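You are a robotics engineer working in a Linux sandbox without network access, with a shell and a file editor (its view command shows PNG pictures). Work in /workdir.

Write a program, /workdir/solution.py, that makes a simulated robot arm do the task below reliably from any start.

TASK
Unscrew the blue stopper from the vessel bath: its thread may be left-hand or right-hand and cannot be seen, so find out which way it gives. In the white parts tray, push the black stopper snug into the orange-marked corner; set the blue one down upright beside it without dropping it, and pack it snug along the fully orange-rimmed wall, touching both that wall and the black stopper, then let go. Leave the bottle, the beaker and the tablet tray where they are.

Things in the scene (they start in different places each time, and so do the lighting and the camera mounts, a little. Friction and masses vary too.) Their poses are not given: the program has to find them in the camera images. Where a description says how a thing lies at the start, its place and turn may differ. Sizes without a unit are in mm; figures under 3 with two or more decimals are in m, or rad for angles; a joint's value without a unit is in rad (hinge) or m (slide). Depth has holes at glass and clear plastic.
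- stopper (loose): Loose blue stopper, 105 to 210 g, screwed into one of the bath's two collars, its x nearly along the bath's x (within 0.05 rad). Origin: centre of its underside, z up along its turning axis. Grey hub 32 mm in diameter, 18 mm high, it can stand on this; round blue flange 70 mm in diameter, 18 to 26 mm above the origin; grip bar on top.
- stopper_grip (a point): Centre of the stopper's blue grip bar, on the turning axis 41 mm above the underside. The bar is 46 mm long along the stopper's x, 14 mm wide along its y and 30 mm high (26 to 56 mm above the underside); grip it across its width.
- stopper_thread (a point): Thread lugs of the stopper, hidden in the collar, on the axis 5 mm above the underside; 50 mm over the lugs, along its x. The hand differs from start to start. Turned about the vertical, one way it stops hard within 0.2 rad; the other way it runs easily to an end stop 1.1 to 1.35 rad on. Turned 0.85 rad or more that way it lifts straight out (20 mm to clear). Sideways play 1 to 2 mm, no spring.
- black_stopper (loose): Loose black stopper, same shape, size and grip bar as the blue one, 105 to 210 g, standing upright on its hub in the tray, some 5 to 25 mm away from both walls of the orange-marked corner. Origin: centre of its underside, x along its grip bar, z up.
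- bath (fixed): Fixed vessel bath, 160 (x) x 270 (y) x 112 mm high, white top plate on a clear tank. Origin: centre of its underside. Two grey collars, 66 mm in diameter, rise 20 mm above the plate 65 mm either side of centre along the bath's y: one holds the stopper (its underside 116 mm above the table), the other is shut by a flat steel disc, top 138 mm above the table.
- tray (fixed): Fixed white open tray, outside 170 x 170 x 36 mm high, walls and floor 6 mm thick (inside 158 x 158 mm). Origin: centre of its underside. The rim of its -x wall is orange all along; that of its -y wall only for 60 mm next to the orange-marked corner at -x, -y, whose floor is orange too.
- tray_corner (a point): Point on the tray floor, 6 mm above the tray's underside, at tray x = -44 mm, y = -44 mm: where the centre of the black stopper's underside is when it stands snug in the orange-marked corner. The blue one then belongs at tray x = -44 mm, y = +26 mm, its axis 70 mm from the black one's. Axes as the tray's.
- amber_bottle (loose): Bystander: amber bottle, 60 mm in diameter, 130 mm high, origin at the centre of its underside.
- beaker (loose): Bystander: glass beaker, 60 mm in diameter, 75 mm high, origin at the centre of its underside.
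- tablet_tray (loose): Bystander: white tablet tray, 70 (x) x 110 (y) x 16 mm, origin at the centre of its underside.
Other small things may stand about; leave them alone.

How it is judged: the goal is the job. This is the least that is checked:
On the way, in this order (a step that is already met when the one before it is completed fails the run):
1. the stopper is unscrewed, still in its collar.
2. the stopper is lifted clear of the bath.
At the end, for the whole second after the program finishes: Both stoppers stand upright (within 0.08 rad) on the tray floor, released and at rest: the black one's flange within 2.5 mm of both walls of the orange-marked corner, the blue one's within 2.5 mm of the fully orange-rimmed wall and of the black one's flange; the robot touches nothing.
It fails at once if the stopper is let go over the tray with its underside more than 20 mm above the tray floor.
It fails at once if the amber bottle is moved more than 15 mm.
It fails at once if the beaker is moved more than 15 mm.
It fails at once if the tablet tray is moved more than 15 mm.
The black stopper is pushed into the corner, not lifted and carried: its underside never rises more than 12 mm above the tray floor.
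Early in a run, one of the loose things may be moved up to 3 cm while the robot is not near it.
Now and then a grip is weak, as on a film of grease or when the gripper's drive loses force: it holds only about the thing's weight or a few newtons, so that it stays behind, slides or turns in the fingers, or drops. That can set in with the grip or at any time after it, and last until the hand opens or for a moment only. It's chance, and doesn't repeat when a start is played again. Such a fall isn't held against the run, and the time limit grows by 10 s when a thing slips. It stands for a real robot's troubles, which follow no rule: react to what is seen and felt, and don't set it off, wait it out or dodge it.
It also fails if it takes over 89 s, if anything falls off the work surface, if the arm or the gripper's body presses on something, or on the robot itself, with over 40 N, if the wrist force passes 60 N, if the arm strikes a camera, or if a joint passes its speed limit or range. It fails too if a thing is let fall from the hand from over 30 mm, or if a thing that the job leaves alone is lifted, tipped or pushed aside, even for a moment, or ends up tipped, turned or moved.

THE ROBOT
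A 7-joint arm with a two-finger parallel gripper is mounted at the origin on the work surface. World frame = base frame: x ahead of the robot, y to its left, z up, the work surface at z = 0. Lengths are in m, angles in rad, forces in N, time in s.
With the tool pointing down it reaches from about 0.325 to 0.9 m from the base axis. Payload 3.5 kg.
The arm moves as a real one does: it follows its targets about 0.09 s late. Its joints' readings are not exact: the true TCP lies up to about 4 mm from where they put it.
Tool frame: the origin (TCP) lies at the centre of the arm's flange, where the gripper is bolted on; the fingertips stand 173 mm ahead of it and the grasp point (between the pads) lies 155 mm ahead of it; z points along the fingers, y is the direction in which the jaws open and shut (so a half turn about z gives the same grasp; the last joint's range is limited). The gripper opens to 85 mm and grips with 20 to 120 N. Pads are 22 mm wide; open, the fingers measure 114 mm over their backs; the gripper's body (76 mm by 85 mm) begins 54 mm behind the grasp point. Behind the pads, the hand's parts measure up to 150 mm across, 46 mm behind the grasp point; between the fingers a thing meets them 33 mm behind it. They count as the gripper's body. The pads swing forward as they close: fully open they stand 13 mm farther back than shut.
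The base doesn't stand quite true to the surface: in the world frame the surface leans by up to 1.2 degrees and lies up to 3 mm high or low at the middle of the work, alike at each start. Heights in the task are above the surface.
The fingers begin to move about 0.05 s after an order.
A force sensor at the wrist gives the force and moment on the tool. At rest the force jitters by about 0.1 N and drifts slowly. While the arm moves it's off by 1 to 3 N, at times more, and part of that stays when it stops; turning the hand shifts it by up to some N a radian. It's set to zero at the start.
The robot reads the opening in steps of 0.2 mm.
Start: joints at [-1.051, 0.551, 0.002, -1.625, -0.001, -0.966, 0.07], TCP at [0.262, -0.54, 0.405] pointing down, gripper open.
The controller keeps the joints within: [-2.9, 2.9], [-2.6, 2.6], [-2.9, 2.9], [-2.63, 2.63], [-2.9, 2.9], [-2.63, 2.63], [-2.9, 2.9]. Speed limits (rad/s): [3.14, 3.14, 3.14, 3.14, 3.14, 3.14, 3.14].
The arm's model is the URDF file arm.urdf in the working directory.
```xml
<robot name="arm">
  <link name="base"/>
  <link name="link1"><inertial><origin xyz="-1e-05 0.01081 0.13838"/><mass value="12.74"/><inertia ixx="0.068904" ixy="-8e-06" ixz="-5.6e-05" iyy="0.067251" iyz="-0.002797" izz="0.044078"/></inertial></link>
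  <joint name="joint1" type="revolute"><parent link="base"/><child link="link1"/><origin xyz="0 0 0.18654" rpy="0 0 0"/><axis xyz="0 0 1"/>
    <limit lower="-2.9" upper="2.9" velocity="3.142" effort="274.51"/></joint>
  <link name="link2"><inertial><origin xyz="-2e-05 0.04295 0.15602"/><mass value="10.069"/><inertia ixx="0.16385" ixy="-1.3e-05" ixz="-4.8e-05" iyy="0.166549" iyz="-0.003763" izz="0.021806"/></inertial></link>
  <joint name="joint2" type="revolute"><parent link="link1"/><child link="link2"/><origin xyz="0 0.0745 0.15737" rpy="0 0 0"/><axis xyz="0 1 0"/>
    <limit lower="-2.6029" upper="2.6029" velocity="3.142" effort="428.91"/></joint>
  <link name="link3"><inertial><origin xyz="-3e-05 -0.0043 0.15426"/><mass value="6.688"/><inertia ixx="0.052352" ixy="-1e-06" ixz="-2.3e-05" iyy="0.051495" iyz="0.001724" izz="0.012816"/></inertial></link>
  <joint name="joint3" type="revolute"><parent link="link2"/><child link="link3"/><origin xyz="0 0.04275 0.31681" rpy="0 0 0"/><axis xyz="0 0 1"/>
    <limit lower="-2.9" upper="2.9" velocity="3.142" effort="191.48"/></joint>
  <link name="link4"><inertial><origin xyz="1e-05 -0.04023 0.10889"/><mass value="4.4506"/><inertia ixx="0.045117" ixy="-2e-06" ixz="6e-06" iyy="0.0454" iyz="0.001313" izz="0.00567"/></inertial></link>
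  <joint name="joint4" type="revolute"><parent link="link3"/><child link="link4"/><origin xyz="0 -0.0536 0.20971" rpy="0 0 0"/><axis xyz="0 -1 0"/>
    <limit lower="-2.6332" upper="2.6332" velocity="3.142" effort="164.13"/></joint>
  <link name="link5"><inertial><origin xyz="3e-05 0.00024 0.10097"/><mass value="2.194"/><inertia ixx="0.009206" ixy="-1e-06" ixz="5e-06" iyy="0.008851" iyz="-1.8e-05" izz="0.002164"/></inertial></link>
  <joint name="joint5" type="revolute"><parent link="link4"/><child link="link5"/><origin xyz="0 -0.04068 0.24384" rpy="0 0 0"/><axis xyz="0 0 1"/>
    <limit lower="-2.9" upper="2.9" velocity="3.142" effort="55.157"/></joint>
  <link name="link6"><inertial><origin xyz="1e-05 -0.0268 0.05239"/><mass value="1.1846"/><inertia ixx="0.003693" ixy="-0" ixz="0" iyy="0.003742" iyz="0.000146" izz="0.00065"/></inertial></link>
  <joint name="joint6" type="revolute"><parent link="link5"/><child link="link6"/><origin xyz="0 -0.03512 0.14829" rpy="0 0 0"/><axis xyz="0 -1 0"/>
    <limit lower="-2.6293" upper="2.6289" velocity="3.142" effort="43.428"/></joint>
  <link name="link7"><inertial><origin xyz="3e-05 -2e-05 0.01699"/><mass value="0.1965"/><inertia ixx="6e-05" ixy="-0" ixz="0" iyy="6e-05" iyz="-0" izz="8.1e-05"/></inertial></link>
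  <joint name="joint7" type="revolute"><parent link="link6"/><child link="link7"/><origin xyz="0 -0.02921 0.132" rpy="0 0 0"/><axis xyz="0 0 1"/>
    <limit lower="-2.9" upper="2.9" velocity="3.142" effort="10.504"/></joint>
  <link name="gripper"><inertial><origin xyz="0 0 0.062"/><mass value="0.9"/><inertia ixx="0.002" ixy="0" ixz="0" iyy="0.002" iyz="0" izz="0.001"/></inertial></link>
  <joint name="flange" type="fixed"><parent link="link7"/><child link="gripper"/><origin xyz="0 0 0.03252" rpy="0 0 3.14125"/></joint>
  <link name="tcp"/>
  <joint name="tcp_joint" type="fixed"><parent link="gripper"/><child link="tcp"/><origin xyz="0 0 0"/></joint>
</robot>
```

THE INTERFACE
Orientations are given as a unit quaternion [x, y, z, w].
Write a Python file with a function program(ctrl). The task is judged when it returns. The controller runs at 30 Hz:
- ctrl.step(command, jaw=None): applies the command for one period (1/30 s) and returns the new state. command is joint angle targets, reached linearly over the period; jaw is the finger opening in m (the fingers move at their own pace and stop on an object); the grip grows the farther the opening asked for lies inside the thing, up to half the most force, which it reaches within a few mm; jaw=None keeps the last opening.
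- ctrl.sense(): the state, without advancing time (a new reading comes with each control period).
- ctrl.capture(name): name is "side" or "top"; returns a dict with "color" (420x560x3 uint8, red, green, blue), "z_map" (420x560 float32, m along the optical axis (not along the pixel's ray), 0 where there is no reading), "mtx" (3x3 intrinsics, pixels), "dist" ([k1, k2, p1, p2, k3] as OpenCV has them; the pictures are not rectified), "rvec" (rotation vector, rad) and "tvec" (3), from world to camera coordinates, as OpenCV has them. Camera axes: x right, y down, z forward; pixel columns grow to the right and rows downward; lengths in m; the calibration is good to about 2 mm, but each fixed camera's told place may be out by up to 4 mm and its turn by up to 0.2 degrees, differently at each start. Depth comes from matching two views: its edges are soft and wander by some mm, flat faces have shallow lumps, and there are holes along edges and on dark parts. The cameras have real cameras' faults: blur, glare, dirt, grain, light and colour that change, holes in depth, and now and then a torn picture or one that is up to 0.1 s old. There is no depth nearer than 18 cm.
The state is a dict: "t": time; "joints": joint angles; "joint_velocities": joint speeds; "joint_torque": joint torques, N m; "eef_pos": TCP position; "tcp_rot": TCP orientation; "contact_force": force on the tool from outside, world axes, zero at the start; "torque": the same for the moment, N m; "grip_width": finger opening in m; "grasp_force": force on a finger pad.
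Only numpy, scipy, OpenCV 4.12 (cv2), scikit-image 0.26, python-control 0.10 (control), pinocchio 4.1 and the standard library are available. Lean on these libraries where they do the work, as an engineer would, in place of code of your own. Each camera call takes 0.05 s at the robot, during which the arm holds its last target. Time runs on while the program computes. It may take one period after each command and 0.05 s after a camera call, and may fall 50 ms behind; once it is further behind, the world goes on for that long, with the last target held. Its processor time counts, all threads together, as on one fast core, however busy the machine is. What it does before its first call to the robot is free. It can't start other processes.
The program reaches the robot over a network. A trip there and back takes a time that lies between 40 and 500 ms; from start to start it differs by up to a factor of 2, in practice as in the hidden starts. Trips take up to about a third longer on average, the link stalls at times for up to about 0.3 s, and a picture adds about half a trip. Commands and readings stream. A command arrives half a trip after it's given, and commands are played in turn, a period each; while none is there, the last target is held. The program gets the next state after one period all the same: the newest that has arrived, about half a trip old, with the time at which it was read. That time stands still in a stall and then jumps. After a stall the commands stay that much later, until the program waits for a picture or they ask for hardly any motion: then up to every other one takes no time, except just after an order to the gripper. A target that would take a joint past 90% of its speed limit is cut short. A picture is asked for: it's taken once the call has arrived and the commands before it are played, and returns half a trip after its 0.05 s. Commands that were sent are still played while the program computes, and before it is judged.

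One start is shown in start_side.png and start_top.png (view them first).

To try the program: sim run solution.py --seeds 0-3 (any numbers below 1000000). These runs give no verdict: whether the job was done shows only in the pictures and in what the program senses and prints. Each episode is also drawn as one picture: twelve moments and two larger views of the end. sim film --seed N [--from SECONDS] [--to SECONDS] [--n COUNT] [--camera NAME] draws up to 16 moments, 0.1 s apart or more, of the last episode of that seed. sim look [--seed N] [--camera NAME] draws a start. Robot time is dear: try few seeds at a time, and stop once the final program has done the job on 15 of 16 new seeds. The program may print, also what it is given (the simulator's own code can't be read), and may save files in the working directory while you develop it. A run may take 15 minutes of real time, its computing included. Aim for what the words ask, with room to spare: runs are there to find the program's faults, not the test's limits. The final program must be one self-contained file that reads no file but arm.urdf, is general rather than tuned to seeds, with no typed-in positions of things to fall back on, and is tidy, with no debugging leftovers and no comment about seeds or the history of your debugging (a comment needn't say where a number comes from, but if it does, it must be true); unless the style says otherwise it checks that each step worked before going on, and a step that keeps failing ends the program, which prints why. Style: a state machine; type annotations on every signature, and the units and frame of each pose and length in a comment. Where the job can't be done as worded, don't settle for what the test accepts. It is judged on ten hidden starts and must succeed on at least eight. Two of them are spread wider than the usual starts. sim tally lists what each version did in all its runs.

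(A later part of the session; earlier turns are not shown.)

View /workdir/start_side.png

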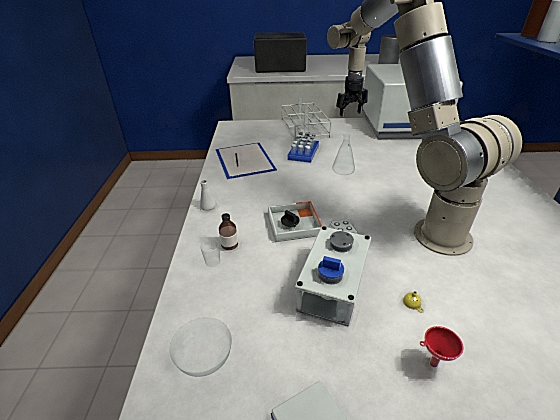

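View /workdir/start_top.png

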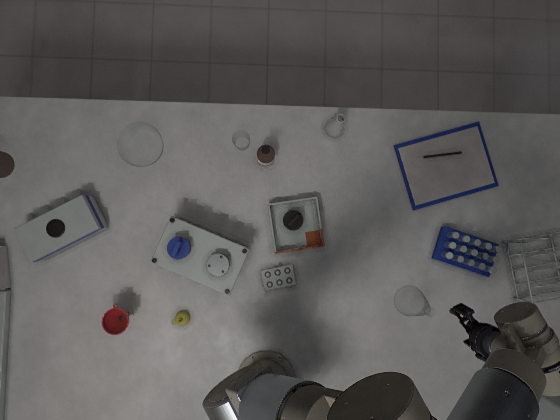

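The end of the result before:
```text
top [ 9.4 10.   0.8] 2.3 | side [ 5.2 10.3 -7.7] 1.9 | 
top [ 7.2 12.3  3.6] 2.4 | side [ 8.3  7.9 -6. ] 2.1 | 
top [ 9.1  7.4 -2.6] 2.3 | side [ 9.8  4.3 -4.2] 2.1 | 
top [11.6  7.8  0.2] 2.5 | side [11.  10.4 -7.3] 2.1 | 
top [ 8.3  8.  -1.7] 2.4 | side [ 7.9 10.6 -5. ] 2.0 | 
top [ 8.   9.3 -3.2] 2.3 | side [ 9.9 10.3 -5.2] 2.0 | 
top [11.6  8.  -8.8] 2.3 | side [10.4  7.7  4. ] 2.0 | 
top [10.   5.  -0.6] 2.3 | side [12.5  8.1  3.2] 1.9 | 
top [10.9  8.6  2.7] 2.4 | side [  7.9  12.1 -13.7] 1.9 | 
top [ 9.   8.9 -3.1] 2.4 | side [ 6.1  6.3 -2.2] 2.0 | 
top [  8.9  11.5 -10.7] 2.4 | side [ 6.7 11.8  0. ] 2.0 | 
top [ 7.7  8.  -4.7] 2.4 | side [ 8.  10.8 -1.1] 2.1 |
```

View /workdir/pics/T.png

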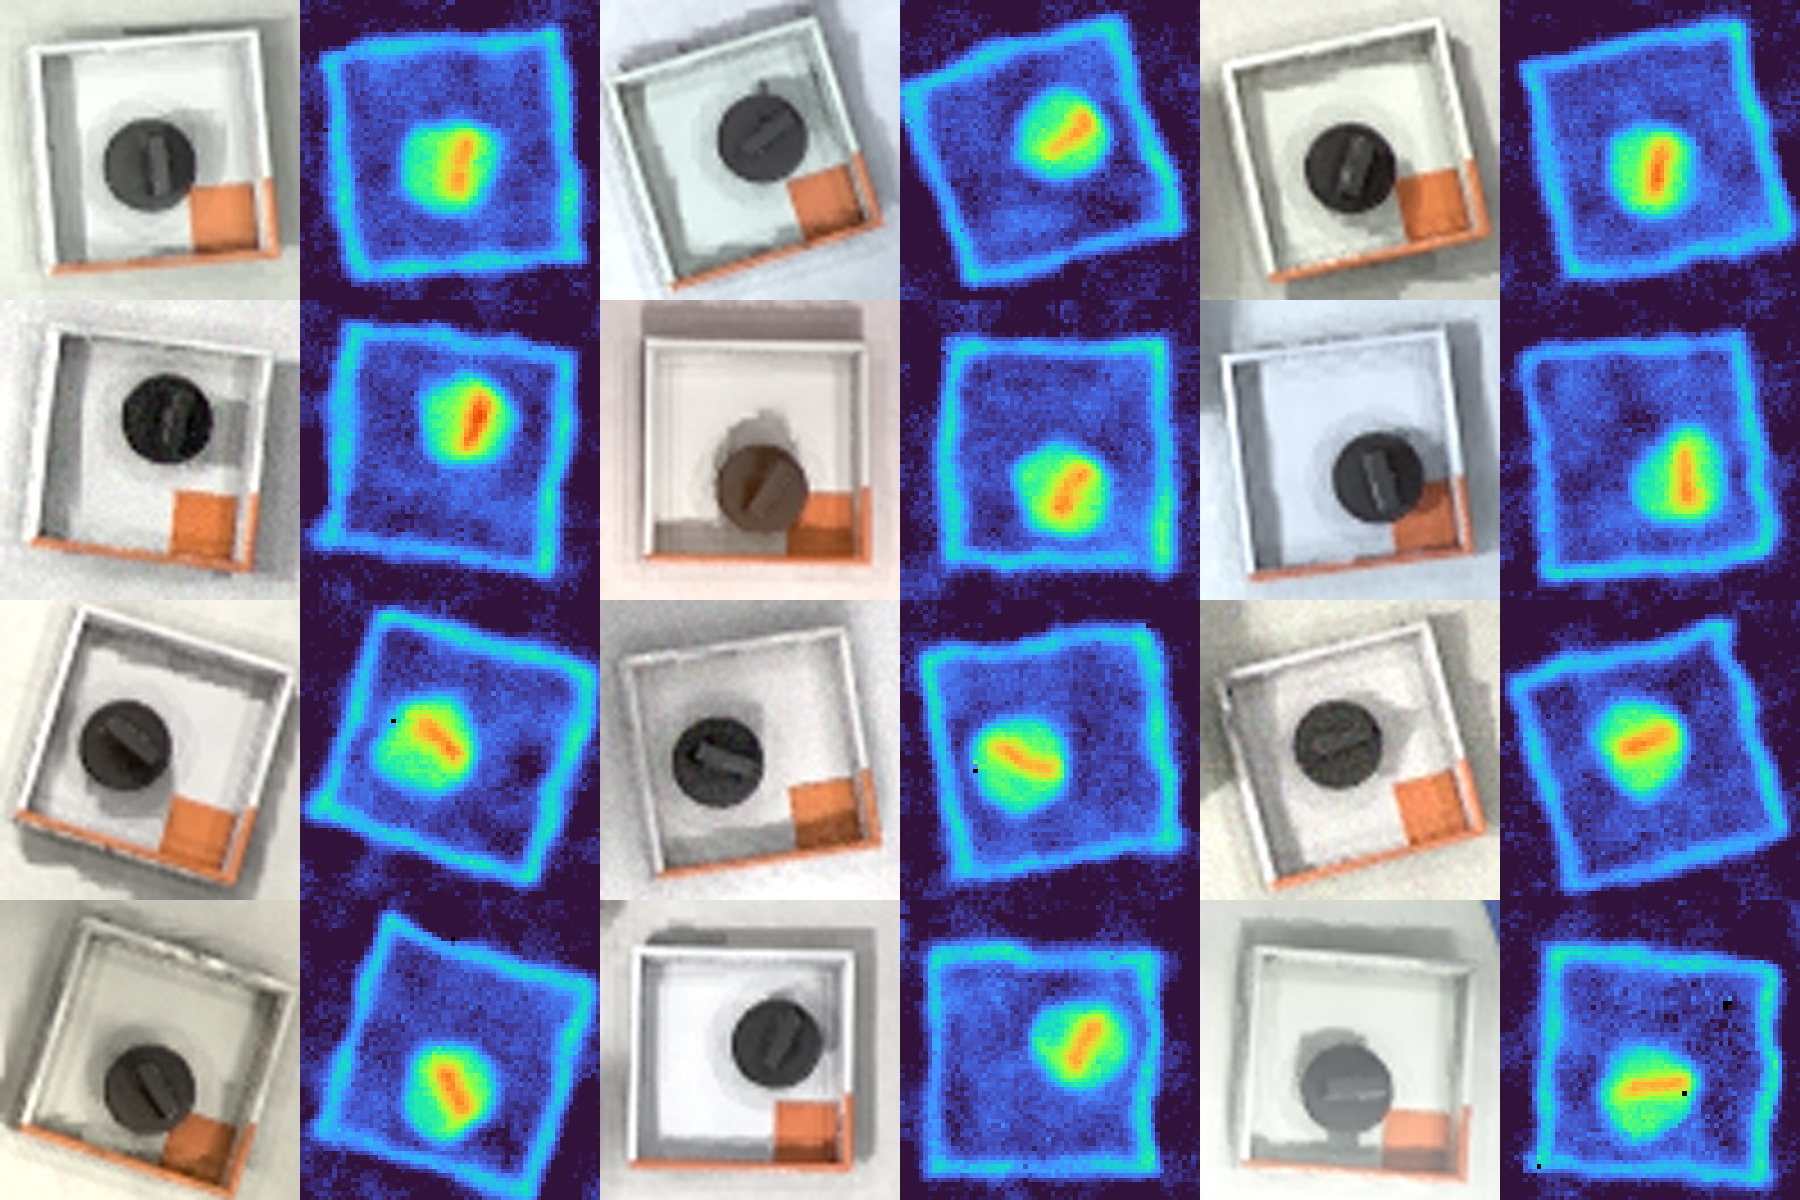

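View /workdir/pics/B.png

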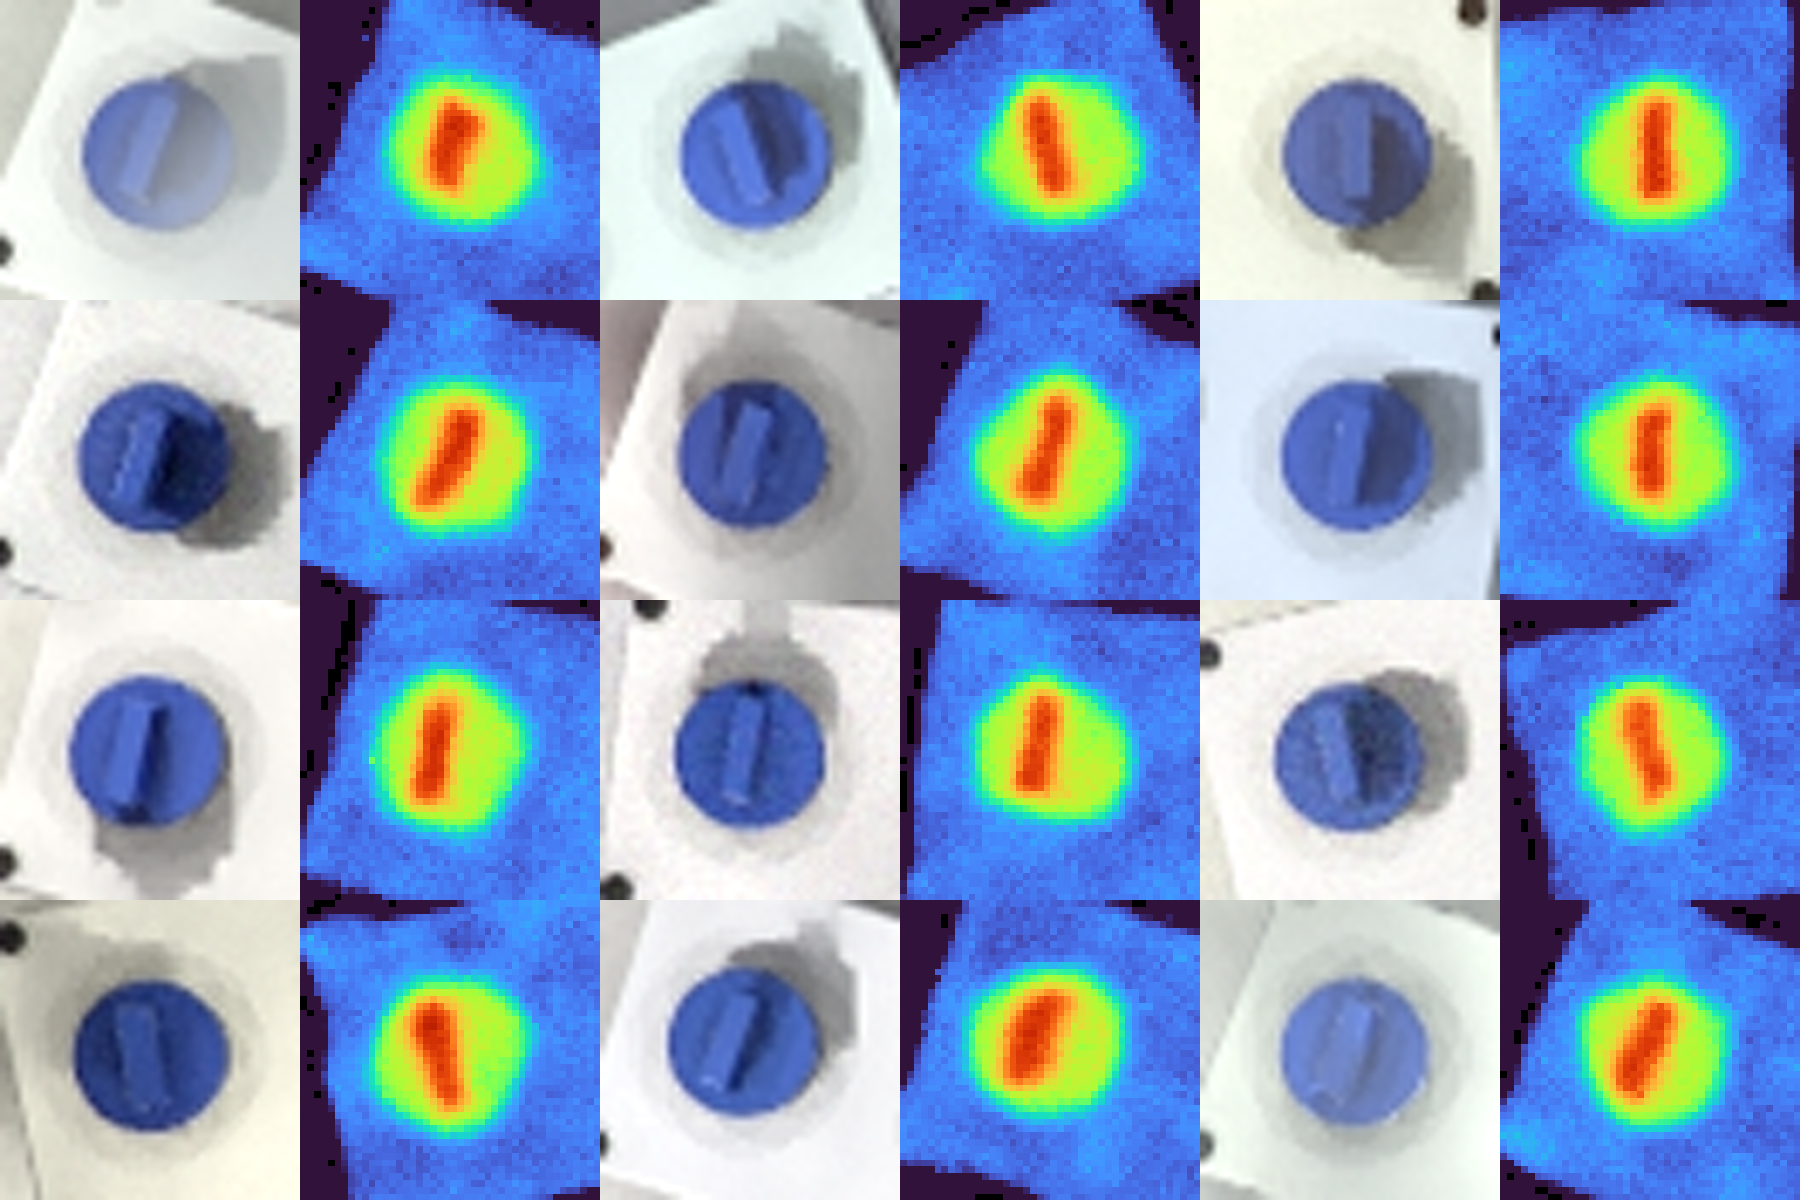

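```bash
cd /workdir; cat > p_head.py <<'E'
"""Unscrew the blue stopper from the bath and pack it beside the black one in the tray.

Units are m, rad, N, N m and s. Unless a comment says otherwise, poses and forces are in the
BENCH frame: the world frame leaned so that z = 0 is the work surface. A yaw is the angle of a
thing's x axis about bench z. The top camera says roughly where things are; heights and the
final fit come from touch, and the camera checks the result.
"""
from __future__ import annotations

from dataclasses import dataclass
from enum import Enum, auto
from typing import Any, Callable

import cv2
import numpy as np
import pinocchio as pin
from scipy import ndimage, optimize
from scipy.spatial.transform import Rotation

Array = np.ndarray
cv2.setNumThreads(1)

# Stopper, m, in its own frame (origin at the centre of its underside).
HUB_RADIUS = 0.016
FLANGE_RADIUS = 0.035
FLANGE_BOTTOM = 0.018
FLANGE_TOP = 0.026
BAR_TOP = 0.056
BAR_LENGTH = 0.046
BAR_WIDTH = 0.014

# Tray, m, in its own frame.
TRAY_FLOOR = 0.006
TRAY_HEIGHT = 0.036
TRAY_INNER = 0.079  # centre to the inner face of a wall
TRAY_RIM = 0.082  # centre to the middle of a rim
ORANGE_END = -0.025  # x at which the orange on the -y rim ends
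BLACK_SEAT = np.array([-0.044, -0.044])
BLUE_SEAT = np.array([-0.044, 0.026])

# Bath, m, in its own frame.
BATH_HALF = np.array([0.080, 0.135])
PLATE_TOP = 0.112
COLLAR_OFFSET = 0.065
SCREWED_IN = 0.116  # height of the stopper's underside in its collar

# The part of the surface that is searched, m: (x, y) low and high corners, and its middle.
AREA_LOW = np.array([0.20, -0.60])
AREA_HIGH = np.array([0.92, 0.60])
AREA_MIDDLE = (AREA_LOW + AREA_HIGH) / 2

UP = np.array([0.0, 0.0, 1.0])


class StepFailed(Exception):
    """A step did not have the effect that it should have had."""


def turn2(yaw: float) -> Array:
    """Return the 2x2 rotation by yaw (rad)."""
    return np.array([[np.cos(yaw), -np.sin(yaw)], [np.sin(yaw), np.cos(yaw)]])


def nearest_half_turn(yaw: float, near: float) -> float:
    """Return yaw plus the whole number of half turns that brings it closest to near (rad)."""
    return near + (yaw - near + np.pi / 2) % np.pi - np.pi / 2


@dataclass
class Placement:
    """Where an upright thing stands."""

    xy: Array  # m, bench frame
    yaw: float  # rad, bench frame
    z: float = 0.0  # m, its underside above the surface

    def to_bench(self, local: Array) -> Array:
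        """Map (..., 2) points, m, from the thing's frame to the bench frame."""
        return local @ turn2(self.yaw).T + self.xy

    def to_local(self, xy: Array) -> Array:
        """Map (..., 2) points, m, from the bench frame to the thing's frame."""
        return (xy - self.xy) @ turn2(self.yaw)

    def axis(self, index: int) -> Array:
        """Return the thing's x (0) or y (1) axis as a unit 3-vector in the bench frame."""
        return np.append(turn2(self.yaw)[:, index], 0.0)


E
cat > p_vis.py <<'E'
# ----------------------------------------------------------------------------- seeing


def merged_depth(frames: list[dict]) -> Array:
    """Return the per-pixel median of the frames' depth readings, m; NaN where there is none."""
    depth = np.array([frame["z_map"] for frame in frames], float)
    count = (depth > 0).sum(axis=0, keepdims=True)
    ordered = np.sort(np.where(depth > 0, depth, np.nan), axis=0)
    low = np.take_along_axis(ordered, np.maximum(count - 1, 0) // 2, axis=0)
    high = np.take_along_axis(ordered, count // 2, axis=0)
    return (low[0] + high[0]) / 2


def camera_rays(frame: dict) -> tuple[Array, Array]:
    """Return the camera's centre (m) and each pixel's ray per m of depth, in the world frame."""
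    rows, cols = frame["z_map"].shape
    pixels = np.dstack(np.meshgrid(np.arange(cols), np.arange(rows))).astype(float)
    ideal = cv2.undistortPoints(pixels.reshape(-1, 1, 2), frame["mtx"], frame["dist"])
    rotation = cv2.Rodrigues(frame["rvec"])[0]
    rays = np.dstack([ideal.reshape(rows, cols, 2), np.ones((rows, cols))]) @ rotation
    return -rotation.T @ frame["tvec"], rays


def in_area(points: Array) -> Array:
    """Tell which of the (..., 3) points, m, lie over the searched part of the surface."""
    return np.all((points[..., :2] > AREA_LOW) & (points[..., :2] < AREA_HIGH), axis=-1)


def fit_bench(frames: list[dict]) -> tuple[pin.SE3, float]:
    """Return the bench frame's pose in the world, and the factor that corrects the depth.

    Depth gives the surface's lean well but its height badly, so the surface is taken to pass
    through world z = 0 at the middle of the work and the depth is scaled to agree.
    """
    centre, rays = camera_rays(frames[0])
    points = (centre + rays * merged_depth(frames)[..., None])[::3, ::3]
    points = points[in_area(points) & (np.abs(points[..., 2]) < 0.04)]
    if len(points) < 500:
        raise StepFailed("the work surface is not seen")
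    design = np.column_stack([points[:, :2] - AREA_MIDDLE, np.ones(len(points))])
    plane = optimize.least_squares(lambda p: design @ p - points[:, 2], np.zeros(3),
                                   jac=lambda p: design, loss="cauchy", f_scale=0.003).x
    normal = np.append(-plane[:2], 1.0)
    rotation = Rotation.align_vectors([normal], [UP])[0].as_matrix()
    middle = np.append(AREA_MIDDLE, 0.0)
    return pin.SE3(rotation, middle - rotation @ middle), centre[2] / (centre[2] - plane[2])


class View:
    """Several frames of one camera merged into images that can be read at bench points."""

    def __init__(self, frames: list[dict], bench: pin.SE3, depth_scale: float) -> None:
        self.frame = frames[0]
        self.bench = bench
        centre, rays = camera_rays(self.frame)
        depth = merged_depth(frames) * depth_scale
        holes = np.isnan(depth)
        nearest = ndimage.distance_transform_edt(holes, return_distances=False, return_indices=True)
        world = centre + rays * depth[tuple(nearest)][..., None]
        self.points = (world - bench.translation) @ bench.rotation  # m, bench frame, per pixel
        self.height = self.points[..., 2].astype(np.float32)  # m above the surface

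        colour = np.median([frame["color"] for frame in frames], axis=0)
        surface = in_area(self.points) & (np.abs(self.height) < 0.008)
        colour = (colour / np.median(colour[surface], axis=0)).astype(np.float32)
        red, green, blue = np.moveaxis(colour, -1, 0)
        self.grey = colour.mean(axis=-1)
        self.orange = (red - blue) / (self.grey + 0.15)
        self.blue = (blue - (red + green) / 2) / (self.grey + 0.15)

    def read(self, image: Array, xy: Array, z: float | Array) -> Array:
        """Interpolate image where the bench points (..., 2) at height z, m, appear."""
        points = np.concatenate([xy, np.broadcast_to(z, xy.shape[:-1])[..., None]], axis=-1)
        world = points.reshape(-1, 3) @ self.bench.rotation.T + self.bench.translation
        camera = world @ cv2.Rodrigues(self.frame["rvec"])[0].T + self.frame["tvec"]
        pixels = cv2.fisheye.distortPoints if False else None
        pixels = cv2.projectPoints(camera, np.zeros(3), np.zeros(3), self.frame["mtx"], self.frame["dist"])[0]
        values = ndimage.map_coordinates(image, pixels[:, 0, ::-1].T, order=1, mode="nearest")
        return values.reshape(xy.shape[:-1])


def grid(low: Array, high: Array, step: float) -> Array:
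    """Return an (nx, ny, 2) lattice of points from low to high, all in m."""
    axes = [np.arange(a, b + step / 2, step) for a, b in zip(low, high)]
    return np.stack(np.meshgrid(*axes, indexing="ij"), axis=-1)


def match_shape(maps: list[Array], lattice: Array, shape: Callable[[Array], list[Array]],
                reach: float, yaws: Array) -> tuple[Placement, float]:
    """Find the placement at which a shape's images correlate best with maps on the lattice.

    shape gives one image per map for points (m) in the thing's frame, within reach (m) of it.
    """
    step = lattice[1, 0, 0] - lattice[0, 0, 0]
    cells = int(reach / step)
    patch = grid(np.full(2, -cells * step), np.full(2, cells * step), step)
    padded = [np.pad(image, cells).astype(np.float32) for image in maps]
    best_score, best = -np.inf, Placement(np.zeros(2), 0.0)
    for yaw in yaws:
        score = np.zeros(lattice.shape[:2], np.float32)
        for image, model in zip(padded, shape(patch @ turn2(yaw))):
            score += cv2.matchTemplate(image, model.astype(np.float32), cv2.TM_CCORR)
        cell = np.unravel_index(score.argmax(), score.shape)
        if score[cell] > best_score:
            best_score, best = float(score[cell]), Placement(lattice[cell], float(yaw))
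    return best, best_score


def contrast(inside: Array, around: Array) -> Array:
    """Return weights that take the mean over the mask inside less the mean over around."""
    return inside / inside.sum() - around / around.sum()


def polish(start: Placement, score: Callable[[Placement], float]) -> Placement:
    """Return the placement near start with the highest score."""
    steps = np.array([0.003, 0.003, 0.04])  # m, m, rad

    def shifted(offset: Array) -> Placement:
        return Placement(start.xy + offset[:2], start.yaw + offset[2], start.z)

    result = optimize.minimize(lambda p: -score(shifted(p * steps)), np.zeros(3), method="Nelder-Mead",
                               options={"initial_simplex": np.vstack([np.zeros(3), np.eye(3)]),
                                        "xatol": 0.03, "fatol": np.inf, "maxfev": 150})
    return shifted(result.x * steps)


def find_tray(view: View) -> Placement:
    """Find the tray by its raised rim and the orange on it."""
    def shape(local: Array) -> list[Array]:
        x, y = local[..., 0], local[..., 1]
        off_rim = np.abs(np.abs(local).max(axis=-1) - TRAY_RIM)
        rim, beside = off_rim < 0.005, (off_rim > 0.010) & (off_rim < 0.020)
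        marked = (x < -TRAY_INNER + 0.003) | ((y < -TRAY_INNER + 0.003) & (x < ORANGE_END))
        return [contrast(rim, beside), contrast(rim & marked, (rim & ~marked) | beside)]

    lattice = grid(AREA_LOW, AREA_HIGH, 0.005)
    maps = [np.clip(view.read(view.height, lattice, TRAY_HEIGHT) / 0.02, 0, 1),
            np.clip(view.read(view.orange, lattice, TRAY_HEIGHT) / 0.3, 0, 1)]
    tray, score = match_shape(maps, lattice, shape, 0.14, np.radians(np.arange(0, 360, 6)))
    if score < 0.5:
        raise StepFailed("the tray is not seen")

    along = np.linspace(-0.075, 0.075, 40)
    long_rim = np.column_stack([np.full(40, -TRAY_RIM), along])
    short_rim = np.column_stack([np.linspace(-0.08, ORANGE_END - 0.005, 20), np.full(20, -TRAY_RIM)])
    orange = cv2.GaussianBlur(view.orange * (view.grey + 0.15), (0, 0), 0.6)
    rim = np.vstack([long_rim, short_rim])
    outward = np.repeat([[-0.005, 0.0], [0.0, -0.005]], [40, 20], axis=0)
    probes = np.array([rim, rim + outward, rim - outward])
    def ridge(pose: Placement) -> float:
        on, outer, inner = view.read(orange, pose.to_bench(probes), TRAY_HEIGHT - 0.001).mean(axis=1)
        return on - (outer + inner) / 2
    return polish(tray, ridge), score


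def find_bath(view: View) -> Placement:
    """Find the bath by its top plate."""
    def shape(local: Array) -> list[Array]:
        outside = (np.abs(local) - BATH_HALF).max(axis=-1)
        return [contrast(outside < 0, (outside >= 0) & (outside < 0.02))]

    lattice = grid(AREA_LOW, AREA_HIGH, 0.006)
    raised = ((view.height > 0.6 * PLATE_TOP) & (view.height < SCREWED_IN + BAR_TOP + 0.02)).astype(np.float32)
    bath, score = match_shape([view.read(raised, lattice, PLATE_TOP)], lattice, shape, 0.19,
                              np.radians(np.arange(-90, 90, 6)))
    if score < 0.6:
        raise StepFailed("the bath is not seen")
    local = grid(-BATH_HALF - 0.009, BATH_HALF + 0.009, 0.006)
    outside = (np.abs(local) - BATH_HALF).max(axis=-1)
    edge = np.abs(outside) < 0.012
    soft = cv2.GaussianBlur(raised, (0, 0), 1.0)
    return polish(bath, lambda pose: -np.sign(outside[edge]) @ view.read(soft, pose.to_bench(local[edge]), PLATE_TOP)), score


def fit_flange(view: View, image: Array, xy: Array, z: float) -> tuple[Array, float]:
    """Fit the outline of a flange that is bright in image, for a stopper near xy at height z (m).

    Returns its centre (m) and the share of the outline that was seen on the fitted circle.
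    """
    angles = np.linspace(0, 2 * np.pi, 48, endpoint=False)
    spokes = np.column_stack([np.cos(angles), np.sin(angles)])
    share = 0.0
    for span in (0.010, 0.005):
        radii = FLANGE_RADIUS + np.arange(-span - 0.002, span + 0.002, 0.00025)
        profiles = view.read(image, xy + spokes[:, None] * radii[:, None], z + FLANGE_TOP - 0.004)
        fall = -ndimage.gaussian_filter1d(profiles, 6, axis=1, order=1, mode="nearest")
        outline = xy + spokes * radii[fall.argmax(axis=1), None]
        fit = optimize.least_squares(lambda p: np.linalg.norm(outline - p[:2], axis=1) - p[2],
                                     np.append(xy, FLANGE_RADIUS), loss="cauchy", f_scale=0.0007, x_scale=0.001,
                                     bounds=([-np.inf, -np.inf, 0.032], [np.inf, np.inf, 0.037]))
        xy, share = fit.x[:2], float(np.mean(np.abs(fit.fun) < 0.0015))
    print('r',round(fit.x[2]*1000,1),end=' ')
    return xy, share


def fit_bar(view: View, xy: Array, z: float) -> tuple[float, float]:
    """Return the grip bar's yaw (rad) and how far it stands out (m), for a stopper at xy, z (m)."""
    def shape(local: Array) -> list[Array]:
        x, y = np.abs(local[..., 0]), np.abs(local[..., 1])
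        return [contrast((x < BAR_LENGTH / 2) & (y < BAR_WIDTH / 2),
                         (x < BAR_LENGTH / 2) & (y > BAR_WIDTH / 2) & (y < 1.2 * BAR_WIDTH))]

    lattice = grid(xy - 0.04, xy + 0.04, 0.002)
    above = np.maximum(view.read(view.height, lattice, z + BAR_TOP) - z - FLANGE_TOP, 0)
    bar, score = match_shape([above], lattice, shape, 0.03, np.radians(np.arange(0, 180, 3)))
    return bar.yaw, score


def find_black(view: View, tray: Placement) -> Placement:
    """Find the black stopper standing in the tray."""
    def shape(local: Array) -> list[Array]:
        radius = np.linalg.norm(local, axis=-1)
        return [contrast(radius < FLANGE_RADIUS, (radius > FLANGE_RADIUS) & (radius < 0.042))] * 2

    lattice = grid(tray.xy - 0.12, tray.xy + 0.12, 0.003)
    inside = np.abs(tray.to_local(lattice)).max(axis=-1) < TRAY_INNER
    level = TRAY_FLOOR + FLANGE_TOP
    light = np.percentile(view.read(view.grey, lattice[inside], level), 80)
    dark = 1 - view.grey / light - np.maximum(view.blue, 0)
    maps = [view.read(dark, lattice, level) * inside,
            np.clip(view.read(view.height, lattice, level) / level, 0, 1) * inside * 0.5]
    rough, score = match_shape(maps, lattice, shape, 0.045, np.zeros(1))
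    xy, share = fit_flange(view, -np.log(view.grey + 0.2), rough.xy, TRAY_FLOOR)
    yaw, bar = fit_bar(view, xy, TRAY_FLOOR)
    print('black',round(score,2),round(share,2),round(bar*1000,1),end=' ')
    return Placement(xy, yaw, TRAY_FLOOR)


def find_screwed_in(view: View, bath: Placement) -> Placement:
    """Find the blue stopper in one of the bath's collars."""
    collars = bath.to_bench(np.array([[0.0, COLLAR_OFFSET], [0.0, -COLLAR_OFFSET]]))
    patch = grid(np.full(2, -0.02), np.full(2, 0.02), 0.004)
    blueness = [view.read(view.blue, xy + patch, SCREWED_IN + FLANGE_TOP).mean() for xy in collars]
    xy, share = fit_flange(view, view.blue, collars[np.argmax(blueness)], SCREWED_IN)
    yaw, bar = fit_bar(view, xy, SCREWED_IN)
    print('blue',np.round(blueness,2),round(share,2),round(bar*1000,1),np.round(bath.to_local(xy)*1000,1),round(nearest_half_turn(yaw-bath.yaw,0),2),end=' ')
    return Placement(xy, bath.yaw, SCREWED_IN)
E
cat > t1.py <<'E'
import pickle,glob,time
exec(open('p_head.py').read()+open('p_vis.py').read())
ims=[]
for f in sorted(glob.glob('data/c_*')):
    fr=pickle.load(open(f,'rb'))['top'][:3]
    t=[time.process_time()]
    b,s=fit_bench(fr);t.append(time.process_time());v=View(fr,b,s);t.append(time.process_time())
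    tr,s1=find_tray(v);t.append(time.process_time());ba,s2=find_bath(v);t.append(time.process_time())
    k=find_black(v,tr);t.append(time.process_time());bl=find_screwed_in(v,ba);t.append(time.process_time())
    print('\n   ',round(s1,2),round(s2,2),np.round(tr.xy,3),round(tr.yaw,3),np.round(ba.xy,3),round(ba.yaw,2),np.round(tr.to_local(k.xy)*1000),np.round(np.diff(t),2))
    L=grid(np.full(2,-.1),np.full(2,.1),.0005);col=np.median([x['color'] for x in fr],0)
    im=np.dstack([v.read(col[...,i],tr.to_bench(L),.034) for i in (2,1,0)]);im=np.clip(im/np.percentile(im,98)*255,0,255).astype(np.uint8).copy()
    px=lambda p:tuple(np.round((p[::-1]+.1)*2000).astype(int))
    for h in(.079,.085):cv2.rectangle(im,px(np.array([-h,-h])),px(np.array([h,h])),(0,255,0),1)
    cv2.circle(im,px(tr.to_local(k.xy)),70,(0,255,0),1);d=k.axis(0)[:2]*.023
    cv2.line(im,px(tr.to_local(k.xy-d)),px(tr.to_local(k.xy+d)),(0,0,255),1);ims.append(im)
cv2.imwrite('pics/T.png',np.vstack([np.hstack(ims[i:i+4]) for i in range(0,12,4)]))
E
python3 t1.py
```

View /workdir/pics/T.png

```text
r 34.5 black 0.7 1.0 12.3 r 34.3 blue [0.27 0.05] 1.0 13.2 [ 0.3 66.1] 0.18 
    1.44 0.92 [ 0.531 -0.308] 0.07 [0.651 0.077] -0.39 [-10.   3.] [0.11 0.18 0.19 0.08 0.04 0.03]
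r 34.3 black 0.72 1.0 12.6 r 34.2 blue [0.01 0.53] 1.0 15.5 [  2.2 -63.2] -0.14 
    1.41 0.89 [ 0.651 -0.189] 0.282 [0.544 0.261] 0.35 [  6. -19.] [0.06 0.11 0.18 0.08 0.04 0.03]
r 34.3 black 0.78 1.0 14.7 r 33.9 blue [0.   0.41] 1.0 15.7 [  1.3 -63.9] -0.06 
    1.39 0.9 [ 0.593 -0.263] 0.237 [0.606 0.04 ] 0.06 [-13.   6.] [0.11 0.11 0.18 0.08 0.03 0.03]
r 34.1 black 0.81 0.96 15.2 r 33.9 blue [0.66 0.01] 0.96 15.3 [ 0.2 65.2] -0.09 
    1.45 0.93 [ 0.5   -0.318] 6.175 [0.494 0.15 ] -0.33 [ 22. -11.] [0.12 0.11 0.17 0.07 0.03 0.03]
r 34.5 black 0.55 0.85 11.2 r 33.9 blue [0.64 0.05] 1.0 15.0 [-0.3 66. ] 0.14 
    1.34 0.91 [ 0.588 -0.273] -0.01 [0.494 0.092] -0.35 [-29.  -5.] [0.13 0.11 0.18 0.07 0.04 0.03]
r 34.2 black 0.64 0.98 13.3 r 34.2 blue [0.05 0.5 ] 1.0 15.3 [  0.9 -63.9] 0.08 
    1.38 0.92 [ 0.459 -0.104] 0.105 [0.567 0.185] -0.18 [-21. -21.] [0.13 0.11 0.17 0.07 0.03 0.03]
r 34.3 black 0.73 1.0 12.2 r 34.3 blue [0.7  0.03] 0.98 16.1 [ 0.4 66.7] 0.06 
    1.39 0.94 [ 0.658 -0.265] 6.014 [0.453 0.197] -0.22 [-9. 20.] [0.13 0.11 0.17 0.07 0.03 0.03]
r 34.4 black 0.75 1.0 13.6 r 34.0 blue [0.67 0.03] 0.98 15.8 [ 1.  66.1] -0.06 
    1.34 0.92 [ 0.633 -0.281] 0.16 [0.639 0.039] -0.1 [-4. 25.] [0.13 0.11 0.18 0.07 0.03 0.03]
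r 34.0 black 0.73 1.0 13.3 r 34.0 blue [0.53 0.07] 1.0 14.9 [ 1.4 66.2] -0.01 
    1.43 0.94 [ 0.635 -0.176] 0.232 [0.638 0.099] 0.22 [10.  6.] [0.13 0.11 0.16 0.08 0.03 0.03]
r 34.6 black 0.72 1.0 13.5 r 33.9 blue [0.71 0.08] 1.0 15.3 [ 1.1 66.6] -0.02 
    1.37 0.92 [ 0.572 -0.236] 5.994 [0.521 0.142] 0.23 [-25.  -2.] [0.12 0.11 0.17 0.08 0.03 0.03]
r 34.3 black 0.71 1.0 12.7 r 34.2 blue [0.67 0.08] 1.0 12.6 [ 1.1 65.4] -0.14 
    1.47 0.92 [ 0.675 -0.138] 0.025 [0.562 0.153] -0.28 [ 12. -29.] [0.13 0.11 0.16 0.08 0.03 0.03]
r 34.7 black 0.48 0.94 14.5 r 34.2 blue [0.41 0.04] 1.0 14.4 [ 0.5 66.4] -0.04 
    1.19 0.91 [ 0.615 -0.342] 6.199 [0.56 0.12] -0.38 [-20.   6.] [0.12 0.1  0.17 0.07 0.03 0.03]
```

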